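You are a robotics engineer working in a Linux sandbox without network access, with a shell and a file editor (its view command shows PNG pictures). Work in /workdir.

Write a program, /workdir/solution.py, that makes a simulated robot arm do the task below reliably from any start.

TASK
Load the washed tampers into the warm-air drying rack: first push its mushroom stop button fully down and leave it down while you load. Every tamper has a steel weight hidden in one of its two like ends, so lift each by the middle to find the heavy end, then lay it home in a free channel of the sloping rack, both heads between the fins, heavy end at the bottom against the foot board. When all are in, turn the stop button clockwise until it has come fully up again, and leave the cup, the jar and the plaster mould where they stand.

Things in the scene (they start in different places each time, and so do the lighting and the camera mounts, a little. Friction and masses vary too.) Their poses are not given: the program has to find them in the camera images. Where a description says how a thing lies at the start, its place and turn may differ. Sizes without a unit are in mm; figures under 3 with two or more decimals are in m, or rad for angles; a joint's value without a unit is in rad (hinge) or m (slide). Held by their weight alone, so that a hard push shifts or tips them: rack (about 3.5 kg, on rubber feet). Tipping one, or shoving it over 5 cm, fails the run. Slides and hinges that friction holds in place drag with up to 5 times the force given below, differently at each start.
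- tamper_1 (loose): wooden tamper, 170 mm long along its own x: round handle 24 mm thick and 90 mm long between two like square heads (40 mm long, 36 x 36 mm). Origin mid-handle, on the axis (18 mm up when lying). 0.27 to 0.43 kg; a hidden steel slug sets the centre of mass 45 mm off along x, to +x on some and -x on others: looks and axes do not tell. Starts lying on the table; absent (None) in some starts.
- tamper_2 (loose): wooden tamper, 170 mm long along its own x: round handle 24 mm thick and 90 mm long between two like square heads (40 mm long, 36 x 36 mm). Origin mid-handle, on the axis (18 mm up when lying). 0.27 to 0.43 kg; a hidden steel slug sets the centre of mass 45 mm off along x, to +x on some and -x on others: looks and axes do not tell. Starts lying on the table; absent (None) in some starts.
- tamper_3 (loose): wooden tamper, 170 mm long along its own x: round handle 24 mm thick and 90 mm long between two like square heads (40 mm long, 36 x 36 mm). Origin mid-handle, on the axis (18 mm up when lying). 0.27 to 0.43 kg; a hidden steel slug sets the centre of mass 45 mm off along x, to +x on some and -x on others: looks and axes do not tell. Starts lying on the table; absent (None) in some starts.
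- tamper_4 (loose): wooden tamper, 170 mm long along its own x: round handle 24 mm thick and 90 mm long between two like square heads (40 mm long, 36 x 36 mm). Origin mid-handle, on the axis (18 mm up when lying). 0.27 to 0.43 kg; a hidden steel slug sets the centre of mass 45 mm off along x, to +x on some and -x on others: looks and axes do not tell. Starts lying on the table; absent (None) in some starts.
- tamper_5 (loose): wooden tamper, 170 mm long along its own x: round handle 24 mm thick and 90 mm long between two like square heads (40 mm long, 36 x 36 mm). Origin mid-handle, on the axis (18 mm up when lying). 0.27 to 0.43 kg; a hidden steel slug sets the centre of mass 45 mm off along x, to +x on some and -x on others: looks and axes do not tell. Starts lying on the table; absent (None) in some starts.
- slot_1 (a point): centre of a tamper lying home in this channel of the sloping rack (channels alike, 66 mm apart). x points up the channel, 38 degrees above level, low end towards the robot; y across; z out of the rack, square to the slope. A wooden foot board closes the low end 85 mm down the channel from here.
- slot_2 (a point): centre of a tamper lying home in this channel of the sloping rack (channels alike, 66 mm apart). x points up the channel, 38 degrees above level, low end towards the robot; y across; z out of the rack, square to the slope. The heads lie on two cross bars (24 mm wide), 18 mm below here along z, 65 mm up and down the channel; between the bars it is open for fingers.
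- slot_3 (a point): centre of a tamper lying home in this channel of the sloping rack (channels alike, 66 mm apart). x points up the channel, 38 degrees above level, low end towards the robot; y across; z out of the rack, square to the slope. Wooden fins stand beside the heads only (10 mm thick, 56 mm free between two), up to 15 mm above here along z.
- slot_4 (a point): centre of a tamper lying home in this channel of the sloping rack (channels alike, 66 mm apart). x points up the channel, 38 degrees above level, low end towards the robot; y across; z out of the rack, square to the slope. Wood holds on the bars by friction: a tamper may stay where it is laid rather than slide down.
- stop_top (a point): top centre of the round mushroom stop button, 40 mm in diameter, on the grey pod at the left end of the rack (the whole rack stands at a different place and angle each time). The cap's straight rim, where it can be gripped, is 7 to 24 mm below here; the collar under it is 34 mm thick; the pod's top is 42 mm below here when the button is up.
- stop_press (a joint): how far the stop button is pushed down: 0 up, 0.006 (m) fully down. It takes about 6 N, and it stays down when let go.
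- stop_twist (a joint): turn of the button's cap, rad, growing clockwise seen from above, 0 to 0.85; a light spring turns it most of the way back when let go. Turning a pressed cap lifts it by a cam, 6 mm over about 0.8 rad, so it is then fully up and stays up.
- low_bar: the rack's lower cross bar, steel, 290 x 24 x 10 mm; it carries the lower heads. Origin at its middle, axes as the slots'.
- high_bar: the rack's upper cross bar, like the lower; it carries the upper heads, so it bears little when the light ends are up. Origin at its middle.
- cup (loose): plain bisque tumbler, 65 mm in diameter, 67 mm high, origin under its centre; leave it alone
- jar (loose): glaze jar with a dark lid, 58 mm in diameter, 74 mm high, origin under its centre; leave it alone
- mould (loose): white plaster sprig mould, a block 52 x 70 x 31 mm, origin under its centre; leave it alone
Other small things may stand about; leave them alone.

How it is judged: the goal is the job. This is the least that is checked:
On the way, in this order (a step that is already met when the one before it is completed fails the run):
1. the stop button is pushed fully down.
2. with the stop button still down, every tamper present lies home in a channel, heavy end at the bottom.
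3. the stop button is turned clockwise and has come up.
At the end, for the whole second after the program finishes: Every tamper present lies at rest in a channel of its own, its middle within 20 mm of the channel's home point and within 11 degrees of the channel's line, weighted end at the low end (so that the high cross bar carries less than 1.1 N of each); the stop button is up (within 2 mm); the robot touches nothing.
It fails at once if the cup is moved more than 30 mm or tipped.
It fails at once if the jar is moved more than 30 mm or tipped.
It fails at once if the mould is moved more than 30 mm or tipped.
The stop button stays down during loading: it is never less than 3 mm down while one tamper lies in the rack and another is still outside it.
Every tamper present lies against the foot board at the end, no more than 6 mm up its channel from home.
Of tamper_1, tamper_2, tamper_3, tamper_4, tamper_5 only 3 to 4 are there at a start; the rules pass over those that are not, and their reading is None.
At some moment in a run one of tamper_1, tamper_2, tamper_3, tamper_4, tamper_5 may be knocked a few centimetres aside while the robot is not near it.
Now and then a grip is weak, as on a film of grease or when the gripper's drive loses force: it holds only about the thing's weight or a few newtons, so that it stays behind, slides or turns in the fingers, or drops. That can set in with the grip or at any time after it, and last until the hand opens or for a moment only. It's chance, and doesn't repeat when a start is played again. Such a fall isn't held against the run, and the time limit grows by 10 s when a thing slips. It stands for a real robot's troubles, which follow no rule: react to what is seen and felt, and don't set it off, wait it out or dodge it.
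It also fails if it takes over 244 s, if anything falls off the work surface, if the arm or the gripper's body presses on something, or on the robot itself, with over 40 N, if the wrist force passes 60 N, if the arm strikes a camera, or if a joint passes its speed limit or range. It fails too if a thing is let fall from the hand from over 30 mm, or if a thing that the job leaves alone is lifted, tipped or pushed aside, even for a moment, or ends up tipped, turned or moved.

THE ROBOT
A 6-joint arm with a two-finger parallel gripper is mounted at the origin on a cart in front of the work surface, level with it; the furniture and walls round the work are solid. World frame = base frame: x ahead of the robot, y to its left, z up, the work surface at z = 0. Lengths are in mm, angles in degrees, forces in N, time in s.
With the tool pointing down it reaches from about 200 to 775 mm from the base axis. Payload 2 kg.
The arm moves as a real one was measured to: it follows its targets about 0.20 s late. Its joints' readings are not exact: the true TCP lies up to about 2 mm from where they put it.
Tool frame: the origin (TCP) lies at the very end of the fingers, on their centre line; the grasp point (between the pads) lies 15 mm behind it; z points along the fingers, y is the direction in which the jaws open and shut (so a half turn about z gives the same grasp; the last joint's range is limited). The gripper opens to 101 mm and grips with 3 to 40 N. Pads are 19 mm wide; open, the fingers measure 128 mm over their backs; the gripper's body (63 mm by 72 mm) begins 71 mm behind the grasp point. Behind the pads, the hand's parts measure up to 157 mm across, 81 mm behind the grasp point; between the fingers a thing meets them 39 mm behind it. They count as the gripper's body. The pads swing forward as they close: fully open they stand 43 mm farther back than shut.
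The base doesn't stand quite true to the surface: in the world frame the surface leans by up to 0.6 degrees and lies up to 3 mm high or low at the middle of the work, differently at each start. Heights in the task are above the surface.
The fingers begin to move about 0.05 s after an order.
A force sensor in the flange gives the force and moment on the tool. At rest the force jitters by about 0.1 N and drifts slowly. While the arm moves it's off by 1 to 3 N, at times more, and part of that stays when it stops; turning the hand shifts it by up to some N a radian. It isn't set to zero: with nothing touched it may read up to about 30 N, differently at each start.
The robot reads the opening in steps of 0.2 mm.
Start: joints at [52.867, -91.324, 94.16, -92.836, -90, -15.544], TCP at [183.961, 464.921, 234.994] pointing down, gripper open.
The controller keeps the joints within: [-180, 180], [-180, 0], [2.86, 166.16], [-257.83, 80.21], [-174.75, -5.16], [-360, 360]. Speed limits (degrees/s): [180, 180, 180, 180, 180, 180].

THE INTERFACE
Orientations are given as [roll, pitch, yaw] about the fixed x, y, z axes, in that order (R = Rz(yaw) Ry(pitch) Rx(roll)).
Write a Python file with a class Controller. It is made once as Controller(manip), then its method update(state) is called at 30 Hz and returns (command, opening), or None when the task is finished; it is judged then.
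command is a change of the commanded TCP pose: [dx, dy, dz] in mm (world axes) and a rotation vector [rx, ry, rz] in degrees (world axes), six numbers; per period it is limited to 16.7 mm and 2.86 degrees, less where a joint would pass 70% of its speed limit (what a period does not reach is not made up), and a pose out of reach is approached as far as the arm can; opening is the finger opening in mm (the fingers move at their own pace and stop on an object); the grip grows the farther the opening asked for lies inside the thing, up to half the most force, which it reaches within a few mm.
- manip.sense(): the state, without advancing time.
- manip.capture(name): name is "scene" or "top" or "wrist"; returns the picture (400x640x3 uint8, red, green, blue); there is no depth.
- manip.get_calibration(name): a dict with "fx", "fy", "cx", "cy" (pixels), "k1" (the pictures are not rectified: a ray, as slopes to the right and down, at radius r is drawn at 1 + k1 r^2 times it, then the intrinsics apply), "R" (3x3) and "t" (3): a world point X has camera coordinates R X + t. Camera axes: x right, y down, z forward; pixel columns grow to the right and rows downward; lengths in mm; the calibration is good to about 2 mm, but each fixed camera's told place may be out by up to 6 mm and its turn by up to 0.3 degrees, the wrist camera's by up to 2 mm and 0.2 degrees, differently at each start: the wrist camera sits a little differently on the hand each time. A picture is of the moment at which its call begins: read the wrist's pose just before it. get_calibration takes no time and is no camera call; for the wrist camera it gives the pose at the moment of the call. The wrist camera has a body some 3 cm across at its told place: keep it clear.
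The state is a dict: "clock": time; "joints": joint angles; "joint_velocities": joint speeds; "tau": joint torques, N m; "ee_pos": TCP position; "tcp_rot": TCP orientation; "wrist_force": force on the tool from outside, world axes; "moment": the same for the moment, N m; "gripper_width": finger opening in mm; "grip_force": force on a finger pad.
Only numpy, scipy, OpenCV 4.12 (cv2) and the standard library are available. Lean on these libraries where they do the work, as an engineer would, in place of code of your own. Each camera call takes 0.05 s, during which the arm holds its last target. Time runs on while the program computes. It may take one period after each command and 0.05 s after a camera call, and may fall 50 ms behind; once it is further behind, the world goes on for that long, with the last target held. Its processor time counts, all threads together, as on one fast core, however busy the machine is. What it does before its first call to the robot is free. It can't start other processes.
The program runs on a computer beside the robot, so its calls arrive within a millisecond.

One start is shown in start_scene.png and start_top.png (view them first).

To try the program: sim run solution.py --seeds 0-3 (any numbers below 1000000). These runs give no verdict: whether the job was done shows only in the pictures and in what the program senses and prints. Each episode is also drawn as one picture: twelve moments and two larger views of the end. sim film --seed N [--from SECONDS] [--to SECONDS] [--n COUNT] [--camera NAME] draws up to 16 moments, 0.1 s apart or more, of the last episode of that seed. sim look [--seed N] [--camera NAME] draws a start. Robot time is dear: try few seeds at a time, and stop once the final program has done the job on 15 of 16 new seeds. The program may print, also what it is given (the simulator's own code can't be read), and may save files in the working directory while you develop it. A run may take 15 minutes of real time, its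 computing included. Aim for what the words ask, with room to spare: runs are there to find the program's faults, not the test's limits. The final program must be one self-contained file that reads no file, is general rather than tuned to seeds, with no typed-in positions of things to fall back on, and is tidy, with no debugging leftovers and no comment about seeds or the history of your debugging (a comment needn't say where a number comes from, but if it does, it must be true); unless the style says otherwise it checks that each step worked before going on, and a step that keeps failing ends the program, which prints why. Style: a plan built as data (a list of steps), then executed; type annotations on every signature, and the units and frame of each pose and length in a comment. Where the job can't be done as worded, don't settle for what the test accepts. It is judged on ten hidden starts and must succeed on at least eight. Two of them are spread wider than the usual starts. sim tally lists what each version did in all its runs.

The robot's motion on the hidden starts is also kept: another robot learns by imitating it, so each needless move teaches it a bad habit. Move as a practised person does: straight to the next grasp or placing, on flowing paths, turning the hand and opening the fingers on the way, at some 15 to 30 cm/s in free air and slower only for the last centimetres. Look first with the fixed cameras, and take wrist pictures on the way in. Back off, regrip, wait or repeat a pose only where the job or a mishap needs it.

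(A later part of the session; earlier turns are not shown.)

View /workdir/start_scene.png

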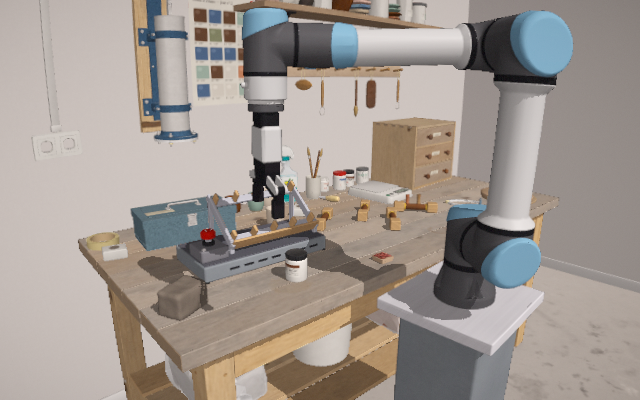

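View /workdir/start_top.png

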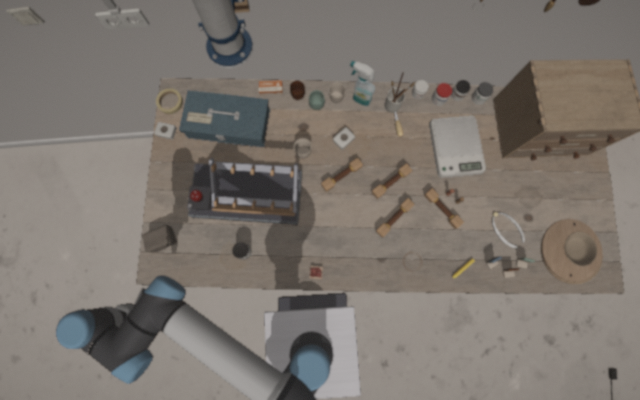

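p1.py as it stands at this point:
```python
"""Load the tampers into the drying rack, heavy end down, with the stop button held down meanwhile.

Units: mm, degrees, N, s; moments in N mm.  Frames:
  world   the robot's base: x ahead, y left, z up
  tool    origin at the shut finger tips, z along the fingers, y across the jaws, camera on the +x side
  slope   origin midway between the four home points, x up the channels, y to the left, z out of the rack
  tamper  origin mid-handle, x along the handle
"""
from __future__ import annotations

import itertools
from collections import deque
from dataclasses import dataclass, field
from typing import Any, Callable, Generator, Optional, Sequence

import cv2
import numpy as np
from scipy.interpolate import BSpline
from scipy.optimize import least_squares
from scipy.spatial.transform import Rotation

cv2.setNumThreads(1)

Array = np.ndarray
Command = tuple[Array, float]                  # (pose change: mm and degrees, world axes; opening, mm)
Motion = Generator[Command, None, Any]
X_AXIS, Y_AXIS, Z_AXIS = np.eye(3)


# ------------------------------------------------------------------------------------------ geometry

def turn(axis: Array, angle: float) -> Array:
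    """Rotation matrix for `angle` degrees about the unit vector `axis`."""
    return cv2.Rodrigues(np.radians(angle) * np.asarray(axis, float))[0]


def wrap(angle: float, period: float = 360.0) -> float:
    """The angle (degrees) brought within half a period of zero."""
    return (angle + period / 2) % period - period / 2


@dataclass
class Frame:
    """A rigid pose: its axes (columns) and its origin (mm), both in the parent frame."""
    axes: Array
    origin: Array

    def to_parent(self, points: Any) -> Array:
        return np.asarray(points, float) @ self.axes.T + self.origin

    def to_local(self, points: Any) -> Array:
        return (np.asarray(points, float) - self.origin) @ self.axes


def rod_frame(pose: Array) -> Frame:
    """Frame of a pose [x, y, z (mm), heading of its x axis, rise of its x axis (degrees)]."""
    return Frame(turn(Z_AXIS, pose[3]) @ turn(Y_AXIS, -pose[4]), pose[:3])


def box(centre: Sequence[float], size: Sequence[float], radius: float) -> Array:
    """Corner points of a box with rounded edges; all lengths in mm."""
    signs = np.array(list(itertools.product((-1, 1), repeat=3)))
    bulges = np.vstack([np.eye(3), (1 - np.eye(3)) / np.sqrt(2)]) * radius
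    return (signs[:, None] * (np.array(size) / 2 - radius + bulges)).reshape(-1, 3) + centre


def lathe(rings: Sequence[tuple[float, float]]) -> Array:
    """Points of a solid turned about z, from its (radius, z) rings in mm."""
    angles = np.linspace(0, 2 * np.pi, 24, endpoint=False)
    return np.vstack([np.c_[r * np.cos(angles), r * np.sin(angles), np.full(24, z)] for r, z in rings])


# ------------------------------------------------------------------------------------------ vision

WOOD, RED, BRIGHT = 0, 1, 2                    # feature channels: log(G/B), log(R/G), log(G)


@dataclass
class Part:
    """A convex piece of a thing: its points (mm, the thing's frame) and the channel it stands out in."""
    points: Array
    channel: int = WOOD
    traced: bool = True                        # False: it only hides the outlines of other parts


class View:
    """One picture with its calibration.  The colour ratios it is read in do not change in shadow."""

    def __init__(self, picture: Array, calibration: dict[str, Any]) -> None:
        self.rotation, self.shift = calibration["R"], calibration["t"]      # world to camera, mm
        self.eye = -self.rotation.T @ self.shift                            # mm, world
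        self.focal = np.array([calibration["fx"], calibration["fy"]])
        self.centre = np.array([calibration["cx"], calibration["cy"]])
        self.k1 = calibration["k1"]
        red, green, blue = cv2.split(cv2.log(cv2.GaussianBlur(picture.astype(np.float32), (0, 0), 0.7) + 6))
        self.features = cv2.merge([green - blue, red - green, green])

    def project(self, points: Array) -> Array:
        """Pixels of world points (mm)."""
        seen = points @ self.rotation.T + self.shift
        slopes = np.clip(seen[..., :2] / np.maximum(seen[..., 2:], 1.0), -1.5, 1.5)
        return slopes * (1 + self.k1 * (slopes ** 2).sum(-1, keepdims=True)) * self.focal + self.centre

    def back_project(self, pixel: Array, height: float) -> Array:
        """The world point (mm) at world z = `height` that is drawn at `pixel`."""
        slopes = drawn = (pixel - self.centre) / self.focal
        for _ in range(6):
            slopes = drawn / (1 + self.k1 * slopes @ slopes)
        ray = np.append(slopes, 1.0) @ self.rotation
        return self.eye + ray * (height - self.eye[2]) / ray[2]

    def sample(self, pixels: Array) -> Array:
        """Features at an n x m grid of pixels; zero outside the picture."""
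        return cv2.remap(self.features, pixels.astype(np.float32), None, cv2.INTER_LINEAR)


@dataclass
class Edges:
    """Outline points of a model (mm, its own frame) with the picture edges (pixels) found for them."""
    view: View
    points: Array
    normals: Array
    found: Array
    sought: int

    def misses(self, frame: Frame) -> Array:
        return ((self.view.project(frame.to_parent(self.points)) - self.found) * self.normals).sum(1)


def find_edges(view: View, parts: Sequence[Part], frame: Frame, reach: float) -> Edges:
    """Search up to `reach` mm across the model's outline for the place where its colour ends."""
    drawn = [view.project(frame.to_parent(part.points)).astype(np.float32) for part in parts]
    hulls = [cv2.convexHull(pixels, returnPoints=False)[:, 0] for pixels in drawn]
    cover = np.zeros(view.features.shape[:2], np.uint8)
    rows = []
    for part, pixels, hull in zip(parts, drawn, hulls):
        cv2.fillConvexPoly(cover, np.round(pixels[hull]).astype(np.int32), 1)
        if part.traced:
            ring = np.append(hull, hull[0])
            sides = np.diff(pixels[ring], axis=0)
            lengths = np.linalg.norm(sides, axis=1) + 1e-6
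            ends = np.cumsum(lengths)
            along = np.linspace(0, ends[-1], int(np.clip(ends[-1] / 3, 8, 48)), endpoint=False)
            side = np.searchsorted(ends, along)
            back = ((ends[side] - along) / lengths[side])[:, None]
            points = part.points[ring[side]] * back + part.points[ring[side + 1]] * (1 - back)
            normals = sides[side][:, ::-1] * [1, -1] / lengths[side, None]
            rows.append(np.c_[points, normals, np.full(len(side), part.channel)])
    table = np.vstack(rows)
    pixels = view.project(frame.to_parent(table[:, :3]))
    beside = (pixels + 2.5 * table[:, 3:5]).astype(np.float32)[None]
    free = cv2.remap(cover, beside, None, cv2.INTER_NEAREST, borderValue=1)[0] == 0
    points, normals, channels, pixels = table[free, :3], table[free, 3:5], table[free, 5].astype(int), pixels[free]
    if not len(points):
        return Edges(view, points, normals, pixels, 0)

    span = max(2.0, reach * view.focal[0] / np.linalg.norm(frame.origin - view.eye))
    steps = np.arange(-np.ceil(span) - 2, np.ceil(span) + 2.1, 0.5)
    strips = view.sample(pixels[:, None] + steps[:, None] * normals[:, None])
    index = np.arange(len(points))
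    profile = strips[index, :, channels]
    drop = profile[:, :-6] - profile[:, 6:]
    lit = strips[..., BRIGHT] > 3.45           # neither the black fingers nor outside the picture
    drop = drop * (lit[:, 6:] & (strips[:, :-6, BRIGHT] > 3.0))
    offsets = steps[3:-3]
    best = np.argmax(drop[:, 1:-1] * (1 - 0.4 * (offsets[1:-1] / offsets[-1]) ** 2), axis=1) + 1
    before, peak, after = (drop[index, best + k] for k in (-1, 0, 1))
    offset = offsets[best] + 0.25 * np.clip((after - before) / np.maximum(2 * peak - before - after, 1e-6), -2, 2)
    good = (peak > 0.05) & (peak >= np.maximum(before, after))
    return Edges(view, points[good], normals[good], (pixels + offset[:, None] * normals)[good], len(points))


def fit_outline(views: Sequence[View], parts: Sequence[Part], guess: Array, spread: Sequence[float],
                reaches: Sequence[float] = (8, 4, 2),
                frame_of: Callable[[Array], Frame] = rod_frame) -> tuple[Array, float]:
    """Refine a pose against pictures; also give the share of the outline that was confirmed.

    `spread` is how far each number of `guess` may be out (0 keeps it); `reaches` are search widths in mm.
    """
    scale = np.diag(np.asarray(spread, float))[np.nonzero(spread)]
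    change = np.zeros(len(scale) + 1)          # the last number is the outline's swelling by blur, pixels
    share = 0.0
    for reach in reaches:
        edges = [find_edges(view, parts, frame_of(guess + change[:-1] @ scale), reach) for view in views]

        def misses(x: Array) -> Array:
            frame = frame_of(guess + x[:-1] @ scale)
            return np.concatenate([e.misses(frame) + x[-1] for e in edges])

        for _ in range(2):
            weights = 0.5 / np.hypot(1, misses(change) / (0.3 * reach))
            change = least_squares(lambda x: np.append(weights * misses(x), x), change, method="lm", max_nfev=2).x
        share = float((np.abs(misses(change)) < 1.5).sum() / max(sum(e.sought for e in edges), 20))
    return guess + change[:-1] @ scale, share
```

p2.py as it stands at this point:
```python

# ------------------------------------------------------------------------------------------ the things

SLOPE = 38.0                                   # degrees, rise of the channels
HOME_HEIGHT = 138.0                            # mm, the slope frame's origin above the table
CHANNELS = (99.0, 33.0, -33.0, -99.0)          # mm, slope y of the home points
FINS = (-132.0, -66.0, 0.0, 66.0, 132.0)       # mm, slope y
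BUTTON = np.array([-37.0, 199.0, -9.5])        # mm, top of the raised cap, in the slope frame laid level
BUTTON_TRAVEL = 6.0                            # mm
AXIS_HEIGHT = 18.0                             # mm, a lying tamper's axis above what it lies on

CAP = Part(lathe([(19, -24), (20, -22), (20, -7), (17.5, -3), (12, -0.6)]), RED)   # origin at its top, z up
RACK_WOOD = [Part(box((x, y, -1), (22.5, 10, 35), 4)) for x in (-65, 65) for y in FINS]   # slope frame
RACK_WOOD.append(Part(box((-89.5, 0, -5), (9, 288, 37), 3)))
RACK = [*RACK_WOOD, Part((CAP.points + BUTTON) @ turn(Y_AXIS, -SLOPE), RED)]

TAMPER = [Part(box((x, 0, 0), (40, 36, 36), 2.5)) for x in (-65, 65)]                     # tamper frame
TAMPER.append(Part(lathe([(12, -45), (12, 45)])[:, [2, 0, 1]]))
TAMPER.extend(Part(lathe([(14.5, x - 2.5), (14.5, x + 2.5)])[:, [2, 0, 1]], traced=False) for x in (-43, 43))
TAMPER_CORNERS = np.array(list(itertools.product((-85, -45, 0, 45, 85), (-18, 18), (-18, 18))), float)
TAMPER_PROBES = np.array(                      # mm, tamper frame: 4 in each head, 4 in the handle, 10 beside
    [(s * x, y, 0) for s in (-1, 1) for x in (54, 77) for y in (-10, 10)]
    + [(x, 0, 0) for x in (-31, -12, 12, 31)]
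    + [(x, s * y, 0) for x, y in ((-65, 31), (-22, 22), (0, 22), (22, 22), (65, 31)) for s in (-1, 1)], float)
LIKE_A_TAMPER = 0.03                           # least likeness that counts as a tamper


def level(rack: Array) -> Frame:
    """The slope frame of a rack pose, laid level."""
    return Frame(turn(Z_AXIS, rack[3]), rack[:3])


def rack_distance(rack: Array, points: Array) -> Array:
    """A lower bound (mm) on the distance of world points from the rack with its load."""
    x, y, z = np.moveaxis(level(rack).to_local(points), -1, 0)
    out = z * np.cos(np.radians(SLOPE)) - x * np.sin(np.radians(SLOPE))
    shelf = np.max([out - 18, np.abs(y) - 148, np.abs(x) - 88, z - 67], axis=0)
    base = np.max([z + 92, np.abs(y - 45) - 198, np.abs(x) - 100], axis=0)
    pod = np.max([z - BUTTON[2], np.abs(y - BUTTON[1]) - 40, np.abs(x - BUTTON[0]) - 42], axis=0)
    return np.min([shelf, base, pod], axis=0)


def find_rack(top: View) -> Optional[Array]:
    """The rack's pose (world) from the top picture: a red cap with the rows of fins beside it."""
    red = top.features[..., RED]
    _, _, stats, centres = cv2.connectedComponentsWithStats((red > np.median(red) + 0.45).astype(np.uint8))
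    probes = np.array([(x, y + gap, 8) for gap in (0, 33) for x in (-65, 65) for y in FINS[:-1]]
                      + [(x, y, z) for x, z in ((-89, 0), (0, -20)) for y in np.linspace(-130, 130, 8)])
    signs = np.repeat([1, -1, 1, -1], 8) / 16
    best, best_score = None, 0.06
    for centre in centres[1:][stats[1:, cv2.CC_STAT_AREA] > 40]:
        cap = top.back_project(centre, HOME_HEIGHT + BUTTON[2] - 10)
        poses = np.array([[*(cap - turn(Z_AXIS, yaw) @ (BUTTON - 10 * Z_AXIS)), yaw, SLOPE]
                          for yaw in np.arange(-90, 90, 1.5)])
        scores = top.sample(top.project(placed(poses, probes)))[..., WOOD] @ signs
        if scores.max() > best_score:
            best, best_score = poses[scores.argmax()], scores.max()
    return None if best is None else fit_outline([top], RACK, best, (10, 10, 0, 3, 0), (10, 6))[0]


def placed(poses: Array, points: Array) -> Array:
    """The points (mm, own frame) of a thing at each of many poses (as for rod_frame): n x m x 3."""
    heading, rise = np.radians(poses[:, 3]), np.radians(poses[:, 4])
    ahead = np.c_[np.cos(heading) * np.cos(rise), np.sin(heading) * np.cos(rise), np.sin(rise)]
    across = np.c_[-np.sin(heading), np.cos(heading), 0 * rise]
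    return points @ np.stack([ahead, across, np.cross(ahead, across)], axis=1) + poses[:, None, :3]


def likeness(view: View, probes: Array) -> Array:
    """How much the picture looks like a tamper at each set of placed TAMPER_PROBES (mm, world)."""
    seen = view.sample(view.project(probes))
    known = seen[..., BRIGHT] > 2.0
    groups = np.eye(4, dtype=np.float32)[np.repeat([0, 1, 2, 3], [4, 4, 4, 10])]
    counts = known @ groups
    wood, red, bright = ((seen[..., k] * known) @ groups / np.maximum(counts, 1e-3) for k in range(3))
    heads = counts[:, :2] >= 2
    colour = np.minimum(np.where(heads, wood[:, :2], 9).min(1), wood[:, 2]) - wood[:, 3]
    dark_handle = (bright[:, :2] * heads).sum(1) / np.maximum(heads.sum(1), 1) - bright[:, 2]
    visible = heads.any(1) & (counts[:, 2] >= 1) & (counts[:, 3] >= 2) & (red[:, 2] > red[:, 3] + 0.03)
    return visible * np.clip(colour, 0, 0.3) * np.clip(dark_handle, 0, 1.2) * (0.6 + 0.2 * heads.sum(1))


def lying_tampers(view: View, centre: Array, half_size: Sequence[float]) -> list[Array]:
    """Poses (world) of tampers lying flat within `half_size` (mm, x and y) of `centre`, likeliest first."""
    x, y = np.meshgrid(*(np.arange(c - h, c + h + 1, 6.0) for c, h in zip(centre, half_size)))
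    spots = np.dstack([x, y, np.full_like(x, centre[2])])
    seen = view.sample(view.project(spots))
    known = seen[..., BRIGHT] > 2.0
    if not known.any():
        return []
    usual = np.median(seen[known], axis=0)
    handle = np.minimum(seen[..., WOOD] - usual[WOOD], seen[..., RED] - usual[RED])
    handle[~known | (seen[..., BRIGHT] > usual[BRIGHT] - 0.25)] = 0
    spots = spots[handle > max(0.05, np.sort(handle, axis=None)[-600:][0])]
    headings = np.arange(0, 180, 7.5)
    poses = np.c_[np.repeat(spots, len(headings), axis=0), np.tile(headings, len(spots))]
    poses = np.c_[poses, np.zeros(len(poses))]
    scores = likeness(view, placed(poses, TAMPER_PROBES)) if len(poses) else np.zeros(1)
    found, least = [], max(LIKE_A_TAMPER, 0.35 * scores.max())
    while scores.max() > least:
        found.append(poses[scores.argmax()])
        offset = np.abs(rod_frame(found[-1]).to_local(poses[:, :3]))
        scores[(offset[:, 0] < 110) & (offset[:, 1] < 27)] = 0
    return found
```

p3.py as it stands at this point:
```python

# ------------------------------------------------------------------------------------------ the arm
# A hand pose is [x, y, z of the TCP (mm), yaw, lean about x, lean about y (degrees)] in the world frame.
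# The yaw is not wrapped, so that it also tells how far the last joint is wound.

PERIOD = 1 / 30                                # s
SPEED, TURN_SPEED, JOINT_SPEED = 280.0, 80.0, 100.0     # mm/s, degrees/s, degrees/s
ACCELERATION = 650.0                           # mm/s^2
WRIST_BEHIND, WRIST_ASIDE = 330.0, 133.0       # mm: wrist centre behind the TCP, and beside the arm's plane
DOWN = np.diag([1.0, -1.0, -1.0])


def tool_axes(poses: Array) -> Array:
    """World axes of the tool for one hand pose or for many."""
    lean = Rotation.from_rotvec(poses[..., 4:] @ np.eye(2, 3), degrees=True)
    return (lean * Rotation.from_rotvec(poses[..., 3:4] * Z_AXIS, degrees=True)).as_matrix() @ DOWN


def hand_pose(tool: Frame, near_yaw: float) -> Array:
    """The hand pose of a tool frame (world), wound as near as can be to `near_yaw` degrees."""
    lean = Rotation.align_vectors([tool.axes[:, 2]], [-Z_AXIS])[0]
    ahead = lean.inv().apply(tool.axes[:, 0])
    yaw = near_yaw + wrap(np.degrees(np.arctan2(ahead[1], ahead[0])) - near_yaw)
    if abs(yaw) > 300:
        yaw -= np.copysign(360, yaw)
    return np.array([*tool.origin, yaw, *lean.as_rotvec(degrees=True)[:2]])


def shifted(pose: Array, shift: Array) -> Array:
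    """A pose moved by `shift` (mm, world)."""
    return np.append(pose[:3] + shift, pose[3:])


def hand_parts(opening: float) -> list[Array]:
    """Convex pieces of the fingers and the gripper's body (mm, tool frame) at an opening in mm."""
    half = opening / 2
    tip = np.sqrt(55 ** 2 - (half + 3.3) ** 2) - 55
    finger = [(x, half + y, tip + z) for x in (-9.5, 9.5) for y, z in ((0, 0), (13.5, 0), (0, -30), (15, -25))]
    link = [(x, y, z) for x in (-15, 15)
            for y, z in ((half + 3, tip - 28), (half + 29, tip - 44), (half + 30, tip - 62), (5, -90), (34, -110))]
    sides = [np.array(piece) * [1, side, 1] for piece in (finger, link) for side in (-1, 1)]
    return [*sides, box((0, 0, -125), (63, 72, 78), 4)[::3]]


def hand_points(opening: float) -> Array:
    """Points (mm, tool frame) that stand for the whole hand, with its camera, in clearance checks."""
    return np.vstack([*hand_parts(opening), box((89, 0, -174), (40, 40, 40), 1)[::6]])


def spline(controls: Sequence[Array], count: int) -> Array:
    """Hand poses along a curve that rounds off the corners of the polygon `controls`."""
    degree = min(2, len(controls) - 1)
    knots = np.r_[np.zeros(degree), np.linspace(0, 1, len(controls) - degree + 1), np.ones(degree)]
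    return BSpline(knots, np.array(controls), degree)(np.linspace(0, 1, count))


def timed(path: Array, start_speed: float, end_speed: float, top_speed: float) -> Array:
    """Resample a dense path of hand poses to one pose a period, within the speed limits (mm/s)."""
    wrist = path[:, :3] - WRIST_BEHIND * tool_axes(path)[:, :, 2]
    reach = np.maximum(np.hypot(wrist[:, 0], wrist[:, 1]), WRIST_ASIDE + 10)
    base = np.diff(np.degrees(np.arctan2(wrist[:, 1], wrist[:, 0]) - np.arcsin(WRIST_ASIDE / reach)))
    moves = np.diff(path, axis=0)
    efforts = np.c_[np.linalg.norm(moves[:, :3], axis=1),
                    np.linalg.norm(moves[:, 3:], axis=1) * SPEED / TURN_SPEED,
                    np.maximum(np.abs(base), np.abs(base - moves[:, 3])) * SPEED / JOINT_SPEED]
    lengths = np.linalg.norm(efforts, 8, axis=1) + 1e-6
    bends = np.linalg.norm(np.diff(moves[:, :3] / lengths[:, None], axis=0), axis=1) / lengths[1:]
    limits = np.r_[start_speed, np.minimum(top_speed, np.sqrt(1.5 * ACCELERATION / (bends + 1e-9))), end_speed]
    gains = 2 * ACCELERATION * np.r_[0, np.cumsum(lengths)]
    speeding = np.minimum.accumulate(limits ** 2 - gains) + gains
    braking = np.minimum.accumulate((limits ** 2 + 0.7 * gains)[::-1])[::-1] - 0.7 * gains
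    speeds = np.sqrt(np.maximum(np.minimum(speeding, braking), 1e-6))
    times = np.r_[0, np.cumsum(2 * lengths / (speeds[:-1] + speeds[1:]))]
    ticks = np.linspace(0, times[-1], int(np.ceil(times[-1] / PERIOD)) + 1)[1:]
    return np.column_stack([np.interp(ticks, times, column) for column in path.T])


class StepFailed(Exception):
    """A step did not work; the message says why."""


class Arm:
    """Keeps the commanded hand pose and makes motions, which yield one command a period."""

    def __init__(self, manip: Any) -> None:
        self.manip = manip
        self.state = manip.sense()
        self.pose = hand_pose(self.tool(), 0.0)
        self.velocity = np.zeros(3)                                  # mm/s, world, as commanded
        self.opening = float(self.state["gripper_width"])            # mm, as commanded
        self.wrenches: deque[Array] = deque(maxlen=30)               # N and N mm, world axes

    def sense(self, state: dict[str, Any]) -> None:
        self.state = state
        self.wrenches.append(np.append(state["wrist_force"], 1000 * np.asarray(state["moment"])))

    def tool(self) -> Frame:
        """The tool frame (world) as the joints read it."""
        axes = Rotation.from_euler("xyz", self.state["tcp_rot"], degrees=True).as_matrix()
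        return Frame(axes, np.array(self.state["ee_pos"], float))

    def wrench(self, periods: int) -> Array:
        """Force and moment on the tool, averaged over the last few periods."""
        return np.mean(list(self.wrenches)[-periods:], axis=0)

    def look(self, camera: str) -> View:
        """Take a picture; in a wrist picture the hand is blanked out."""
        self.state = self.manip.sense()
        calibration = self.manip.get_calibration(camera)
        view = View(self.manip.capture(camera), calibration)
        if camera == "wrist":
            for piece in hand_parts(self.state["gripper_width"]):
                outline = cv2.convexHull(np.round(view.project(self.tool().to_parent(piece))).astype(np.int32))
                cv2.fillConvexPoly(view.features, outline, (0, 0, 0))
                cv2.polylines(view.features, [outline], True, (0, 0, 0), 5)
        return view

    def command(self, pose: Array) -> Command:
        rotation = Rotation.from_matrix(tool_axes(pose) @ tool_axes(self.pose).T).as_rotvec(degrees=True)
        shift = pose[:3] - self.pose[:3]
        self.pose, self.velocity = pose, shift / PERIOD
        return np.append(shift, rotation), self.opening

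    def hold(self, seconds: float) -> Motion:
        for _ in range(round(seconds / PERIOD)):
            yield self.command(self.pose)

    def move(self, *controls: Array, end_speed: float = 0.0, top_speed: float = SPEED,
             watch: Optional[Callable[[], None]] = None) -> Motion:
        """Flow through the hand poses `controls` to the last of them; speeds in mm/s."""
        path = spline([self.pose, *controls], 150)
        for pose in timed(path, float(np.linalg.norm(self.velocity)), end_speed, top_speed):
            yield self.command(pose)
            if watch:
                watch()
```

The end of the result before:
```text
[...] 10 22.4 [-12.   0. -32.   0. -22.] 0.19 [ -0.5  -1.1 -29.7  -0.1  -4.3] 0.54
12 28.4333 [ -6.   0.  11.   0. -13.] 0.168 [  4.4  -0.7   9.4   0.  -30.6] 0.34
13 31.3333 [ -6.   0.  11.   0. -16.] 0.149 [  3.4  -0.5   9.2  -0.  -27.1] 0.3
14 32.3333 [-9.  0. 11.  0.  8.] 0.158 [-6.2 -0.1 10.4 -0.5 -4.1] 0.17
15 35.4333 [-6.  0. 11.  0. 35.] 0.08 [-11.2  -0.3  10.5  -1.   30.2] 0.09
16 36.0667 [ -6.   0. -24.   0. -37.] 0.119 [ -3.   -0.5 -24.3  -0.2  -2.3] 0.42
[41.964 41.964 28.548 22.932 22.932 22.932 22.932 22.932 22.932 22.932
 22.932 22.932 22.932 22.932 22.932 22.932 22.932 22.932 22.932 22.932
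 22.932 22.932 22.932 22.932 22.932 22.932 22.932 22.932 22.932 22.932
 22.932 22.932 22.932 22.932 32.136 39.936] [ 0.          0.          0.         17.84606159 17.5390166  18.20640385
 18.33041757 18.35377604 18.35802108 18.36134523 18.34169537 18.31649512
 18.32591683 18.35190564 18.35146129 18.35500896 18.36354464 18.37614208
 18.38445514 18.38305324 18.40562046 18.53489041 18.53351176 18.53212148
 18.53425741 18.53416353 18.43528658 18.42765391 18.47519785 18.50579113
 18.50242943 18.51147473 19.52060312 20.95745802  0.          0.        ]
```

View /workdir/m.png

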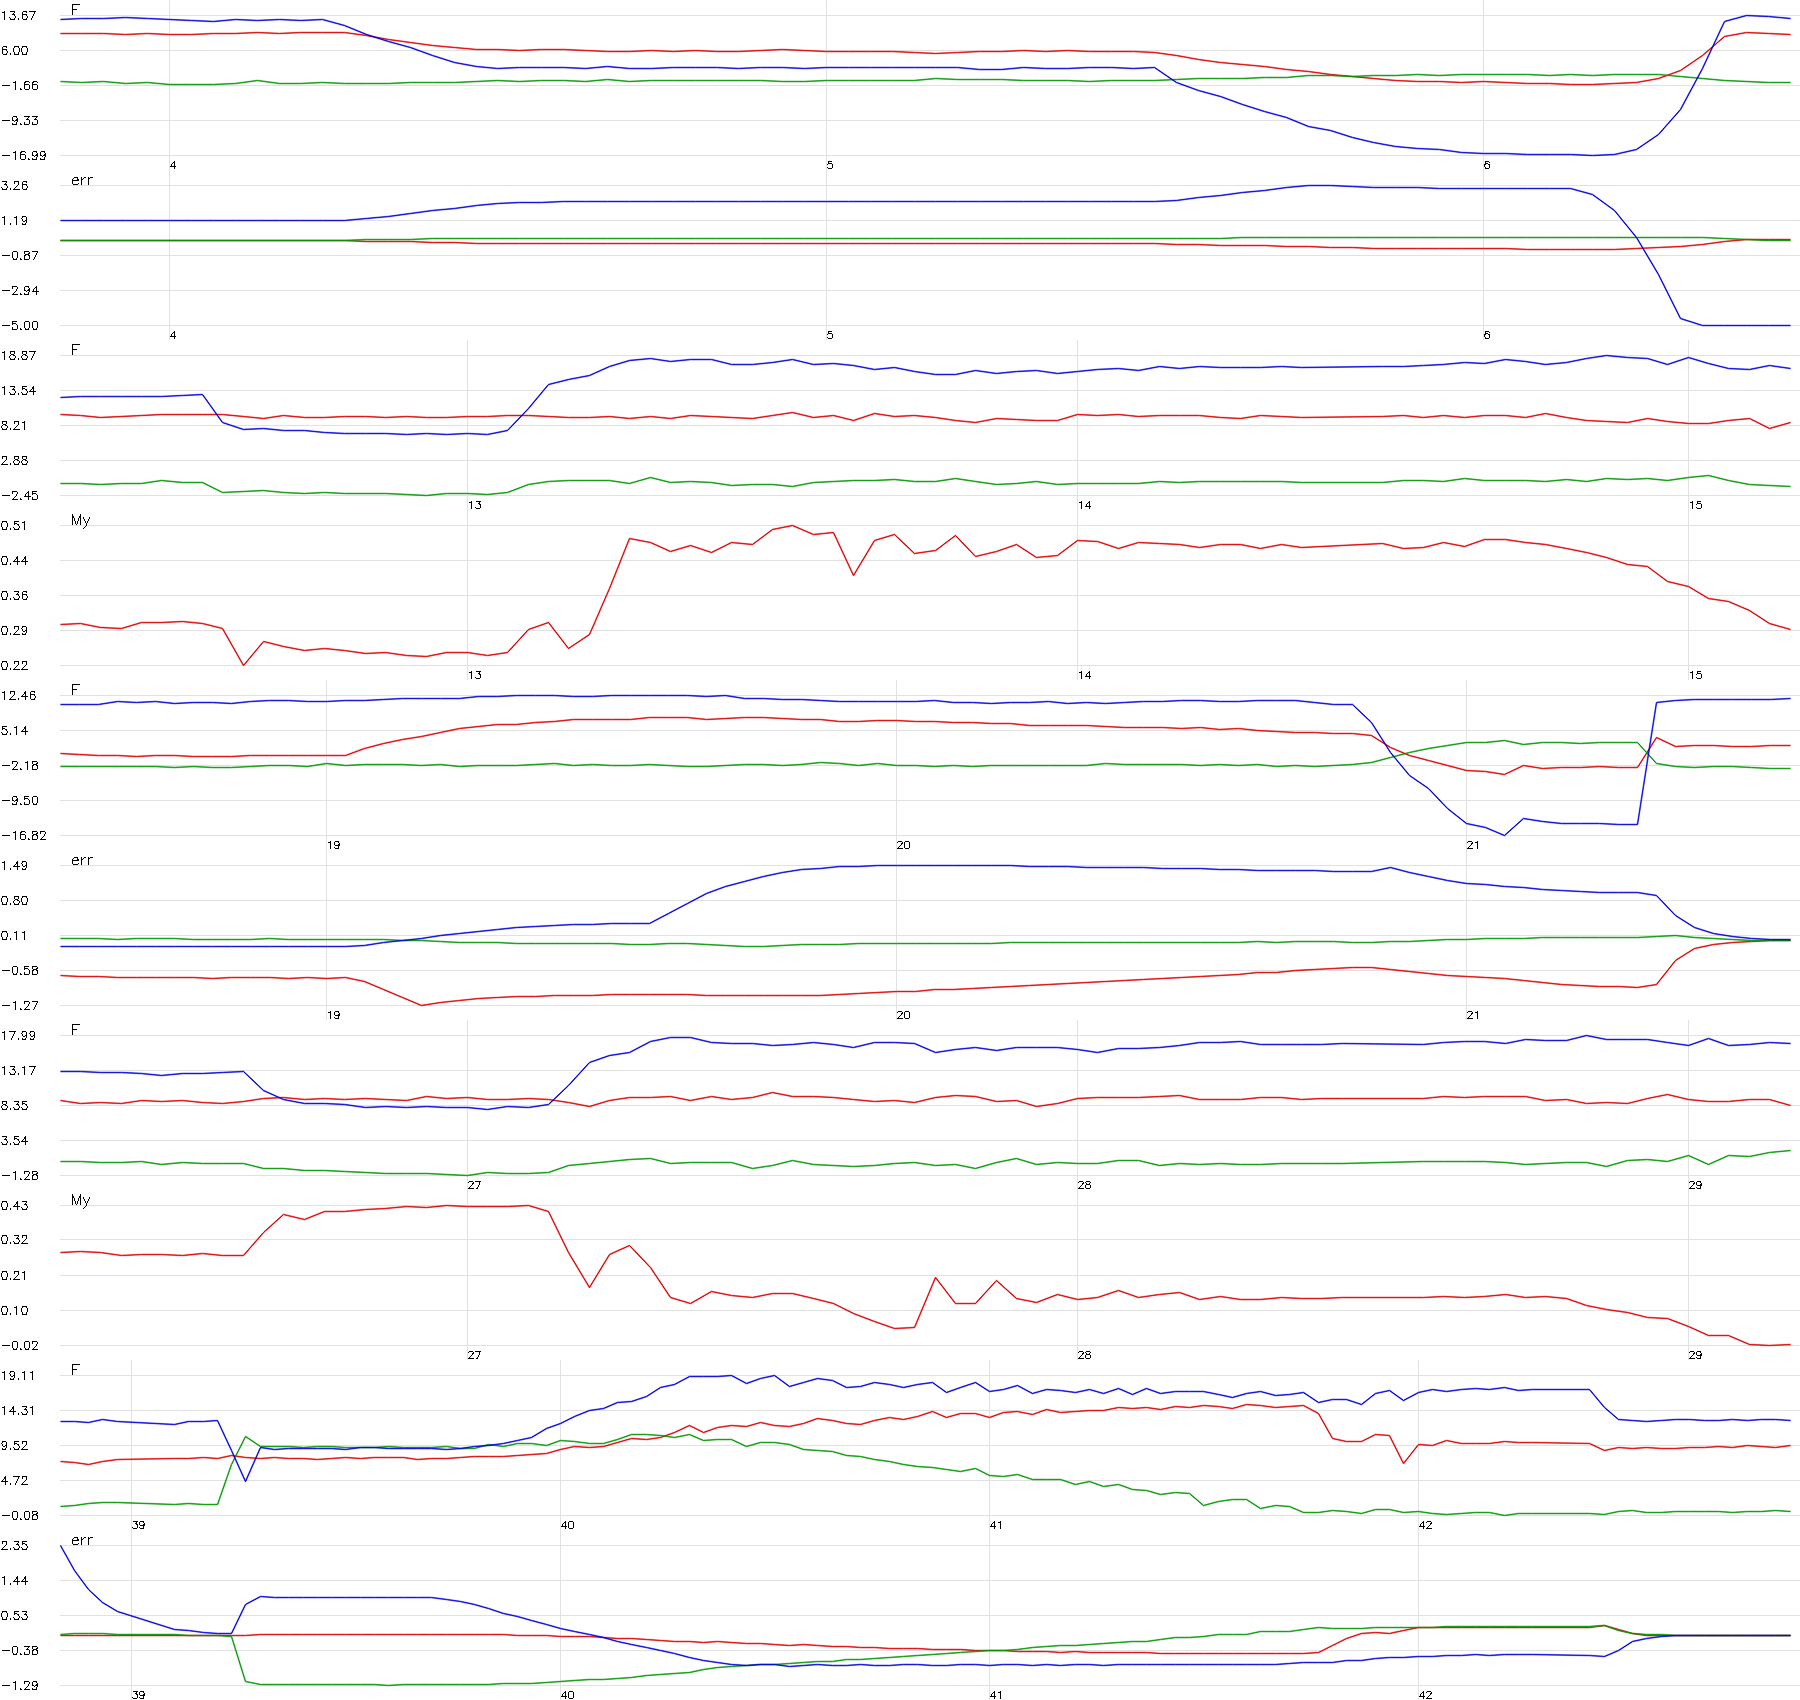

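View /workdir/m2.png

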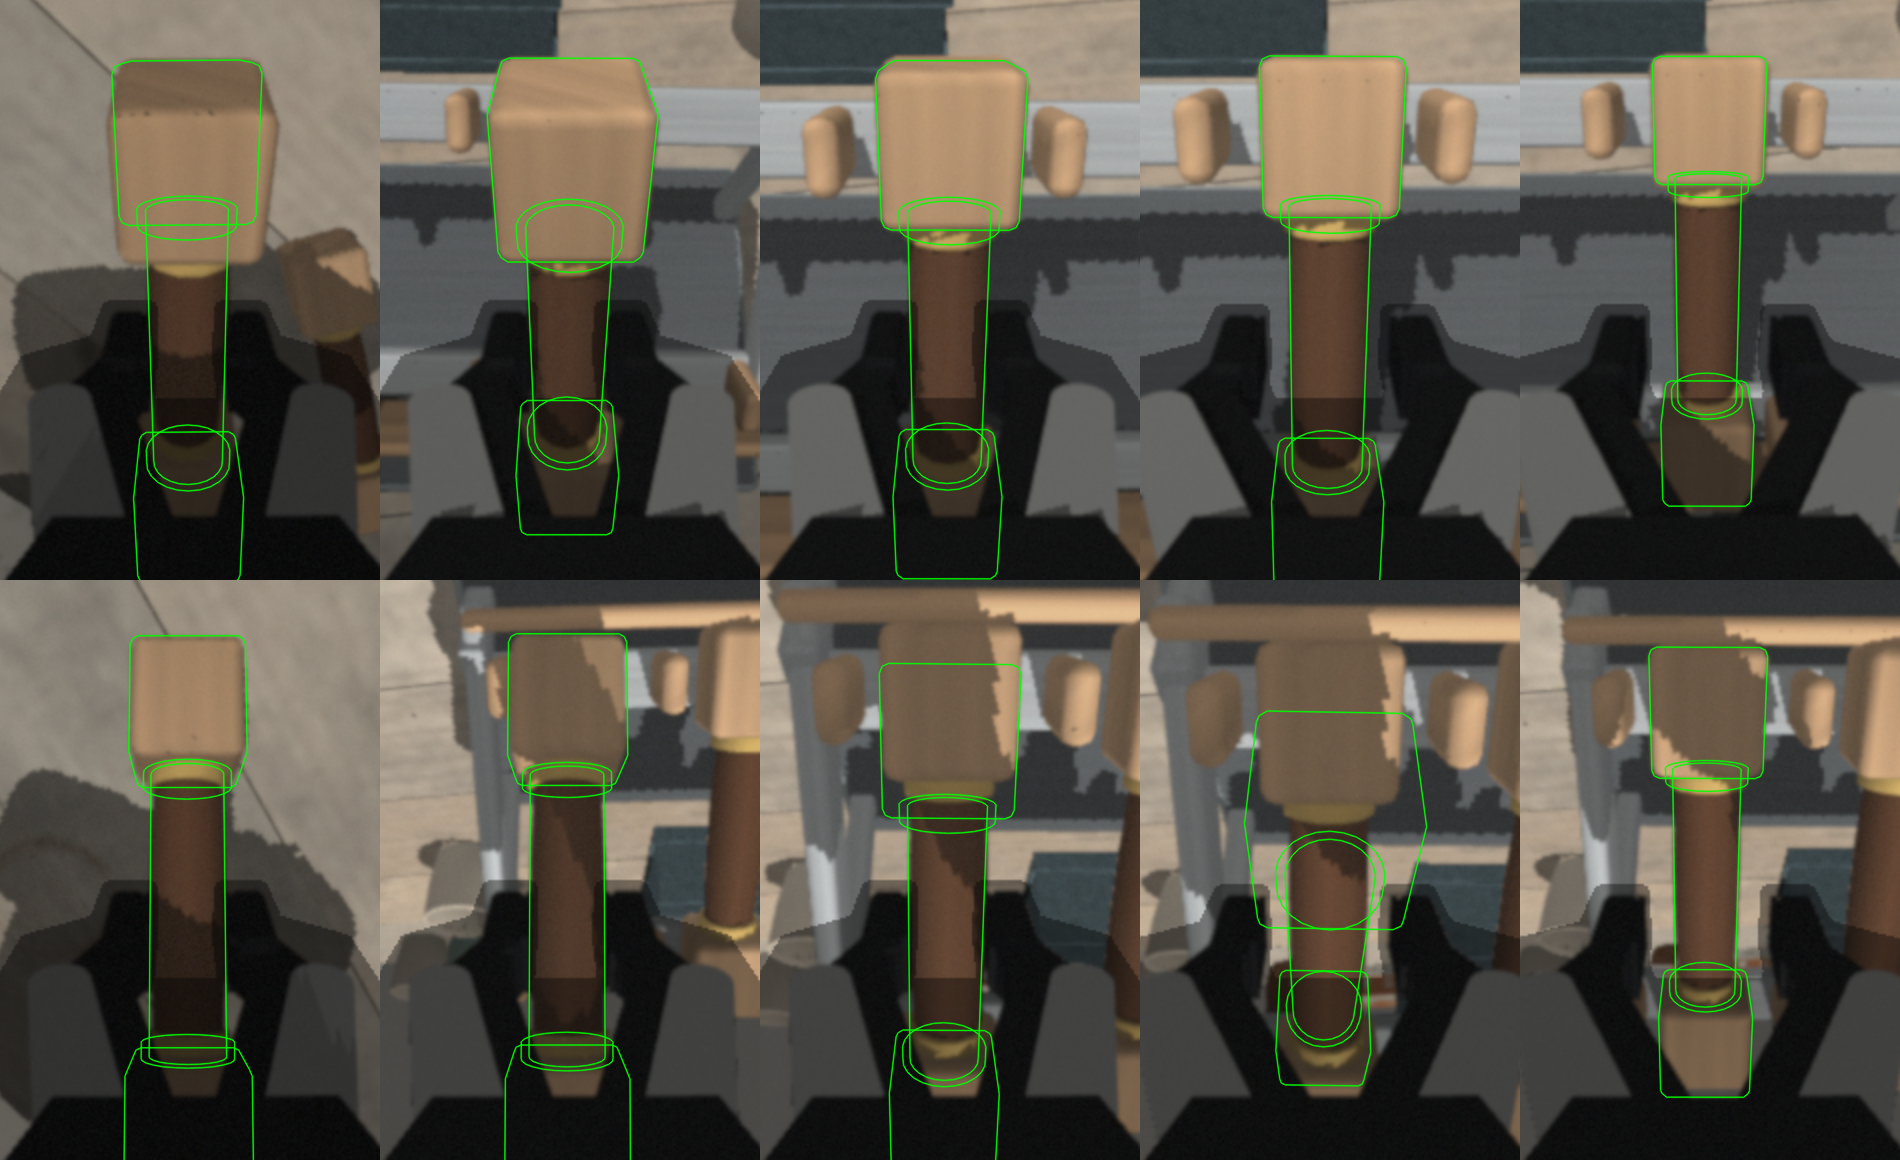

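```bash
cd /workdir; python3 - <<'E'
s=open('p1.py').read()
s=s.replace('''    free = cv2.remap(cover, beside, None, cv2.INTER_NEAREST, borderValue=1)[0] == 0
''','''    free = cv2.remap(cover, beside, None, cv2.INTER_NEAREST, borderValue=1)[0] == 0
    free &= view.sample(beside)[0, :, BRIGHT] > DARKEST
''').replace('''    lit = strips[..., BRIGHT] > 3.45           # neither the black fingers nor outside the picture
    drop = drop * (lit[:, 6:] & (strips[:, :-6, BRIGHT] > 3.0))
''','''    known = strips[..., BRIGHT] > DARKEST
    drop = drop * (known[:, :-6] & known[:, 6:])
''').replace('''log(G)

''','''log(G)
DARKEST = 2.8                                  # below this log(G) a pixel is blanked out or tells nothing

''').replace("np.append(weights * misses(x), x), change","np.append(weights * misses(x), x), change").replace("e.misses(frame) + x[-1] for","e.misses(frame) + 0.2 * x[-1] for").replace("# the last number is the outline's swelling by blur, pixels","# the last number stands for the outline's swelling by blur")
open('p1.py','w').write(s)
s=open('p2.py').read()
s=s.replace("x - 2.5), (14.5, x + 2.5)])[:, [2, 0, 1]], traced=False) for x in (-43, 43))","x - 3), (14.5, x + 3)])[:, [2, 0, 1]], traced=False) for x in (-42, 42))").replace("> 2.0","> DARKEST")
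open('p2.py','w').write(s)
s=open('p3.py').read()
s=s.replace("    return [*sides, box((0, 0, -125), (63, 72, 78), 4)[::3]]","    return [*sides, box((0, 0, -125), (38, 68, 70), 1)[::6]]").replace("np.vstack([*hand_parts(opening), box((89","np.vstack([*hand_parts(opening), box((0, 0, -125), (63, 72, 78), 1)[::6],\n                      box((89")
open('p3.py','w').write(s)
E
cat > t5.py <<'E'
exec(open('t4.py').read().split('I=[]')[0])
import time
def held(g):
    ax=DOWN@rod_frame(g).axes; return Frame(ax,ax[:,0]*g[0]+[0,g[1],-g[2]])
for i in (6,7,8,12,13,14):
    a=Arm(M(P[i]));v=a.look('wrist');T=a.tool()
    fo=lambda p:Frame(T.axes@held(p).axes,T.to_parent(held(p).origin))
    t0=time.time()
    for r in (-45,-30,-15,0,15,30):
        q,sh=fit_outline([v],TAMPER,np.array([0,0,11,0,r]),(4,2,2,1,12),(8,4,2),fo);print(i,r,q.round(1),round(sh,2))
    print(time.time()-t0)
rack=np.array([573.43,209.49,137.5,-11.8,38]);b=level(rack).to_parent(BUTTON)
for i in (1,2,3,4,17,18,19,20,21):
    v=Arm(M(P[i])).look('wrist');g0=np.r_[b-[0,0,3],0,0]
    r,s=fit_outline([v],RACK_WOOD,rack,(4,4,3,1,0),(6,3,2));g1=np.r_[level(r).to_parent(BUTTON)-[0,0,3],0,0]
    f=lambda g,sp:(fit_outline([v],[CAP],g,sp,(6,3,2))[0]-g)[:3].round(1)-[0,0,3]
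    print(i,f(g0,(0,0,6,0,0)),f(g0,(5,5,8,0,0)),f(g0,(1,1,6,0,0)),'rel',(r-rack).round(1),round(s,2),f(g1,(1,1,6,0,0)))
for i in (5,6,7,11,12,13,17): 
    v=Arm(M(P[i])).look('wrist');print(i,np.median(v.features.reshape(-1,3),0),v.features[[140,185,200],322].round(2).tolist())
E
python3 t5.py
```

```text
6 -45 [ -0.    0.4  11.   -0.  -44.5] 0.06
6 -30 [ 1.4  0.6 11.3 -0.  -5.5] 0.29
6 -15 [-0.7  0.6 11.2  0.1 -5.5] 0.31
6 0 [-1.   0.5 11.4  0.1  6. ] 0.46
6 15 [-0.6  0.9 10.6 -0.1 16.1] 0.89
6 30 [-0.6  0.9 10.5 -0.1 16.2] 0.87
0.07713913917541504
7 -45 [  0.    0.3  11.   -0.  -45.2] 0.06
7 -30 [-0.3  0.2 11.6  0.5 -5.6] 0.27
7 -15 [ -0.6   0.4  11.   -0.1 -13.8] 0.3
7 0 [-0.4  0.3 11.5  0.1  5.6] 0.4
7 15 [-0.1  0.9 11.  -0.1 15.8] 0.87
7 30 [-0.1  0.9 10.6 -0.  16.7] 0.79
0.0748300552368164
8 -45 [ -0.5  -0.3  11.1   0.1 -44.3] 0.09
8 -30 [ 0.5  0.8 11.5 -0.2  1.2] 0.79
8 -15 [-0.1  0.2 11.1  0.3 -8.1] 0.48
8 0 [ 0.   0.8 10.2 -0.1  3.7] 0.94
8 15 [ 0.   0.8 10.1 -0.1  3.9] 0.92
8 30 [-0.3  0.8 10.  -0.   5.4] 0.71
0.07728815078735352
12 -45 [  1.8   0.7  10.8  -0.  -35.4] 0.54
12 -30 [  6.3   0.5  10.1  -0.2 -33.5] 0.81
12 -15 [  0.3  -0.   10.9   0.2 -20. ] 0.24
12 0 [ 0.5 -0.3 10.9  0.  -2.1] 0.21
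12 15 [-0.3 -0.5 11.   0.  14.6] 0.17
12 30 [ 0.1 -0.  10.8  0.  17.6] 0.13
0.07474827766418457
13 -45 [  2.3   0.2  10.8  -0.4 -35. ] 0.29
13 -30 [  5.3   0.4  10.3  -0.1 -31.1] 0.69
13 -15 [  1.6  -0.6  10.7   0.2 -23. ] 0.55
13 0 [ 0.1 -1.8 11.   0.5 -6.1] 0.48
13 15 [-0.3 -0.3 10.9 -0.1  9.4] 0.27
13 30 [ 3.8  0.8 11.4 -0.2 27.9] 0.14
0.0770564079284668
14 -45 [  0.7   0.5  11.6   0.1 -14.7] 0.36
14 -30 [ 2.5  0.6 11.3 -0.2 -8.4] 0.59
14 -15 [ 2.6  0.5 11.1 -0.3 -7.6] 0.61
14 0 [ 2.5  0.6 10.7 -0.2 -6.8] 0.63
14 15 [ 0.1  0.3 10.5 -0.2 -3.8] 0.4
14 30 [-1.3  0.6 10.9 -0.2 33.2] 0.16
0.07975387573242188
1 [ 0.   0.  -3.7] [-1.1 -0.4 -7. ] [-0.4  0.  -4.5] rel [-0.3 -0.9 -0.6  0.2  0. ] 0.67 [-0.2  0.4 -6.1]
2 [ 0.   0.  -1.4] [-0.7  0.2 -3. ] [-0.3  0.2 -1.7] rel [-0.6 -1.3 -0.4 -0.1  0. ] 0.54 [-0.3  1.  -2.9]
3 [ 0.   0.  -5.2] [-0.2  0.3 -5.4] [-0.   0.2 -5.1] rel [-0.7 -1.3 -0.4 -0.1  0. ] 0.51 [-0.1  1.1 -6.3]
4 [ 0.   0.  -5.8] [-0.1  1.  -9. ] [-0.   0.4 -6.8] rel [-0.5 -0.6 -0.9  0.1  0. ] 0.71 [ 0.1  0.5 -7.5]
17 [ 0.   0.  -5.5] [  2.8  -0.8 -12.5] [ 0.8  0.4 -4.8] rel [ 1.2 -0.1 -0.2 -0.1  0. ] 0.37 [ 0.3  0.1 -8.8]
18 [ 0.   0.  -6.5] [ 2.9 -0.5 -9.3] [ 2.   0.3 -7.7] rel [ 2.1 -0.4 -0.   0.1  0. ] 0.3 [ 0.8  0.2 -8.8]
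19 [ 0.  0. -4.] [-0.  -1.  -5.3] [ 0.1 -0.4 -4.3] rel [ 0.5 -2.6 -0.3 -0.1  0. ] 0.5 [-0.5  0.8 -5.8]
20 [ 0.   0.  -3.9] [ 0.3 -0.8 -4.8] [ 0.3 -0.5 -4.2] rel [ 0.7 -3.  -0.5  0.1  0. ] 0.59 [-0.7  1.2 -6.1]
21 [ 0.   0.  -4.8] [-0.1 -0.6 -6.3] [ 0.1 -0.3 -5. ] rel [ 0.2 -0.6  0.3  0.1  0. ] 0.45 [-0.   0.  -6.1]
5 [0.08872509 0.05596113 4.883958  ] [[0.27000001072883606, 0.33000001311302185, 4.150000095367432], [0.2199999988079071, 0.28999999165534973, 3.619999885559082], [0.3799999952316284, 0.15000000596046448, 4.340000152587891]]
6 [0.0922575  0.05976725 4.890722  ] [[0.25, 0.20999999344348907, 4.869999885559082], [0.5, 0.18000000715255737, 4.96999979019165], [0.25999999046325684, 0.33000001311302185, 4.079999923706055]]
7 [0.08419144 0.0518508  4.9036593 ] [[0.25, 0.1899999976158142, 4.880000114440918], [0.4699999988079071, 0.17000000178813934, 4.869999885559082], [0.23999999463558197, 0.3100000023841858, 4.099999904632568]]
11 [0.08539343 0.05080271 4.866216  ] [[0.28999999165534973, 0.33000001311302185, 4.119999885559082], [0.2199999988079071, 0.25, 3.630000114440918], [0.20999999344348907, 0.18000000715255737, 4.260000228881836]]
12 [0.0910244  0.05846834 4.9153357 ] [[0.46000000834465027, 0.18000000715255737, 4.920000076293945], [0.27000001072883606, 0.3100000023841858, 4.179999828338623], [0.27000001072883606, 0.33000001311302185, 4.159999847412109]]
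13 [0.03803372 0.01337481 4.8326955 ] [[0.4000000059604645, 0.1599999964237213, 4.619999885559082], [0.23999999463558197, 0.30000001192092896, 4.150000095367432], [0.23999999463558197, 0.30000001192092896, 4.139999866485596]]
17 [0.05833745 0.02874613 4.7748585 ] [[0.0, 0.07000000029802322, 4.630000114440918], [0.0, -0.03999999910593033, 4.78000020980835], [-0.019999999552965164, -0.03999999910593033, 3.990000009536743]]
```

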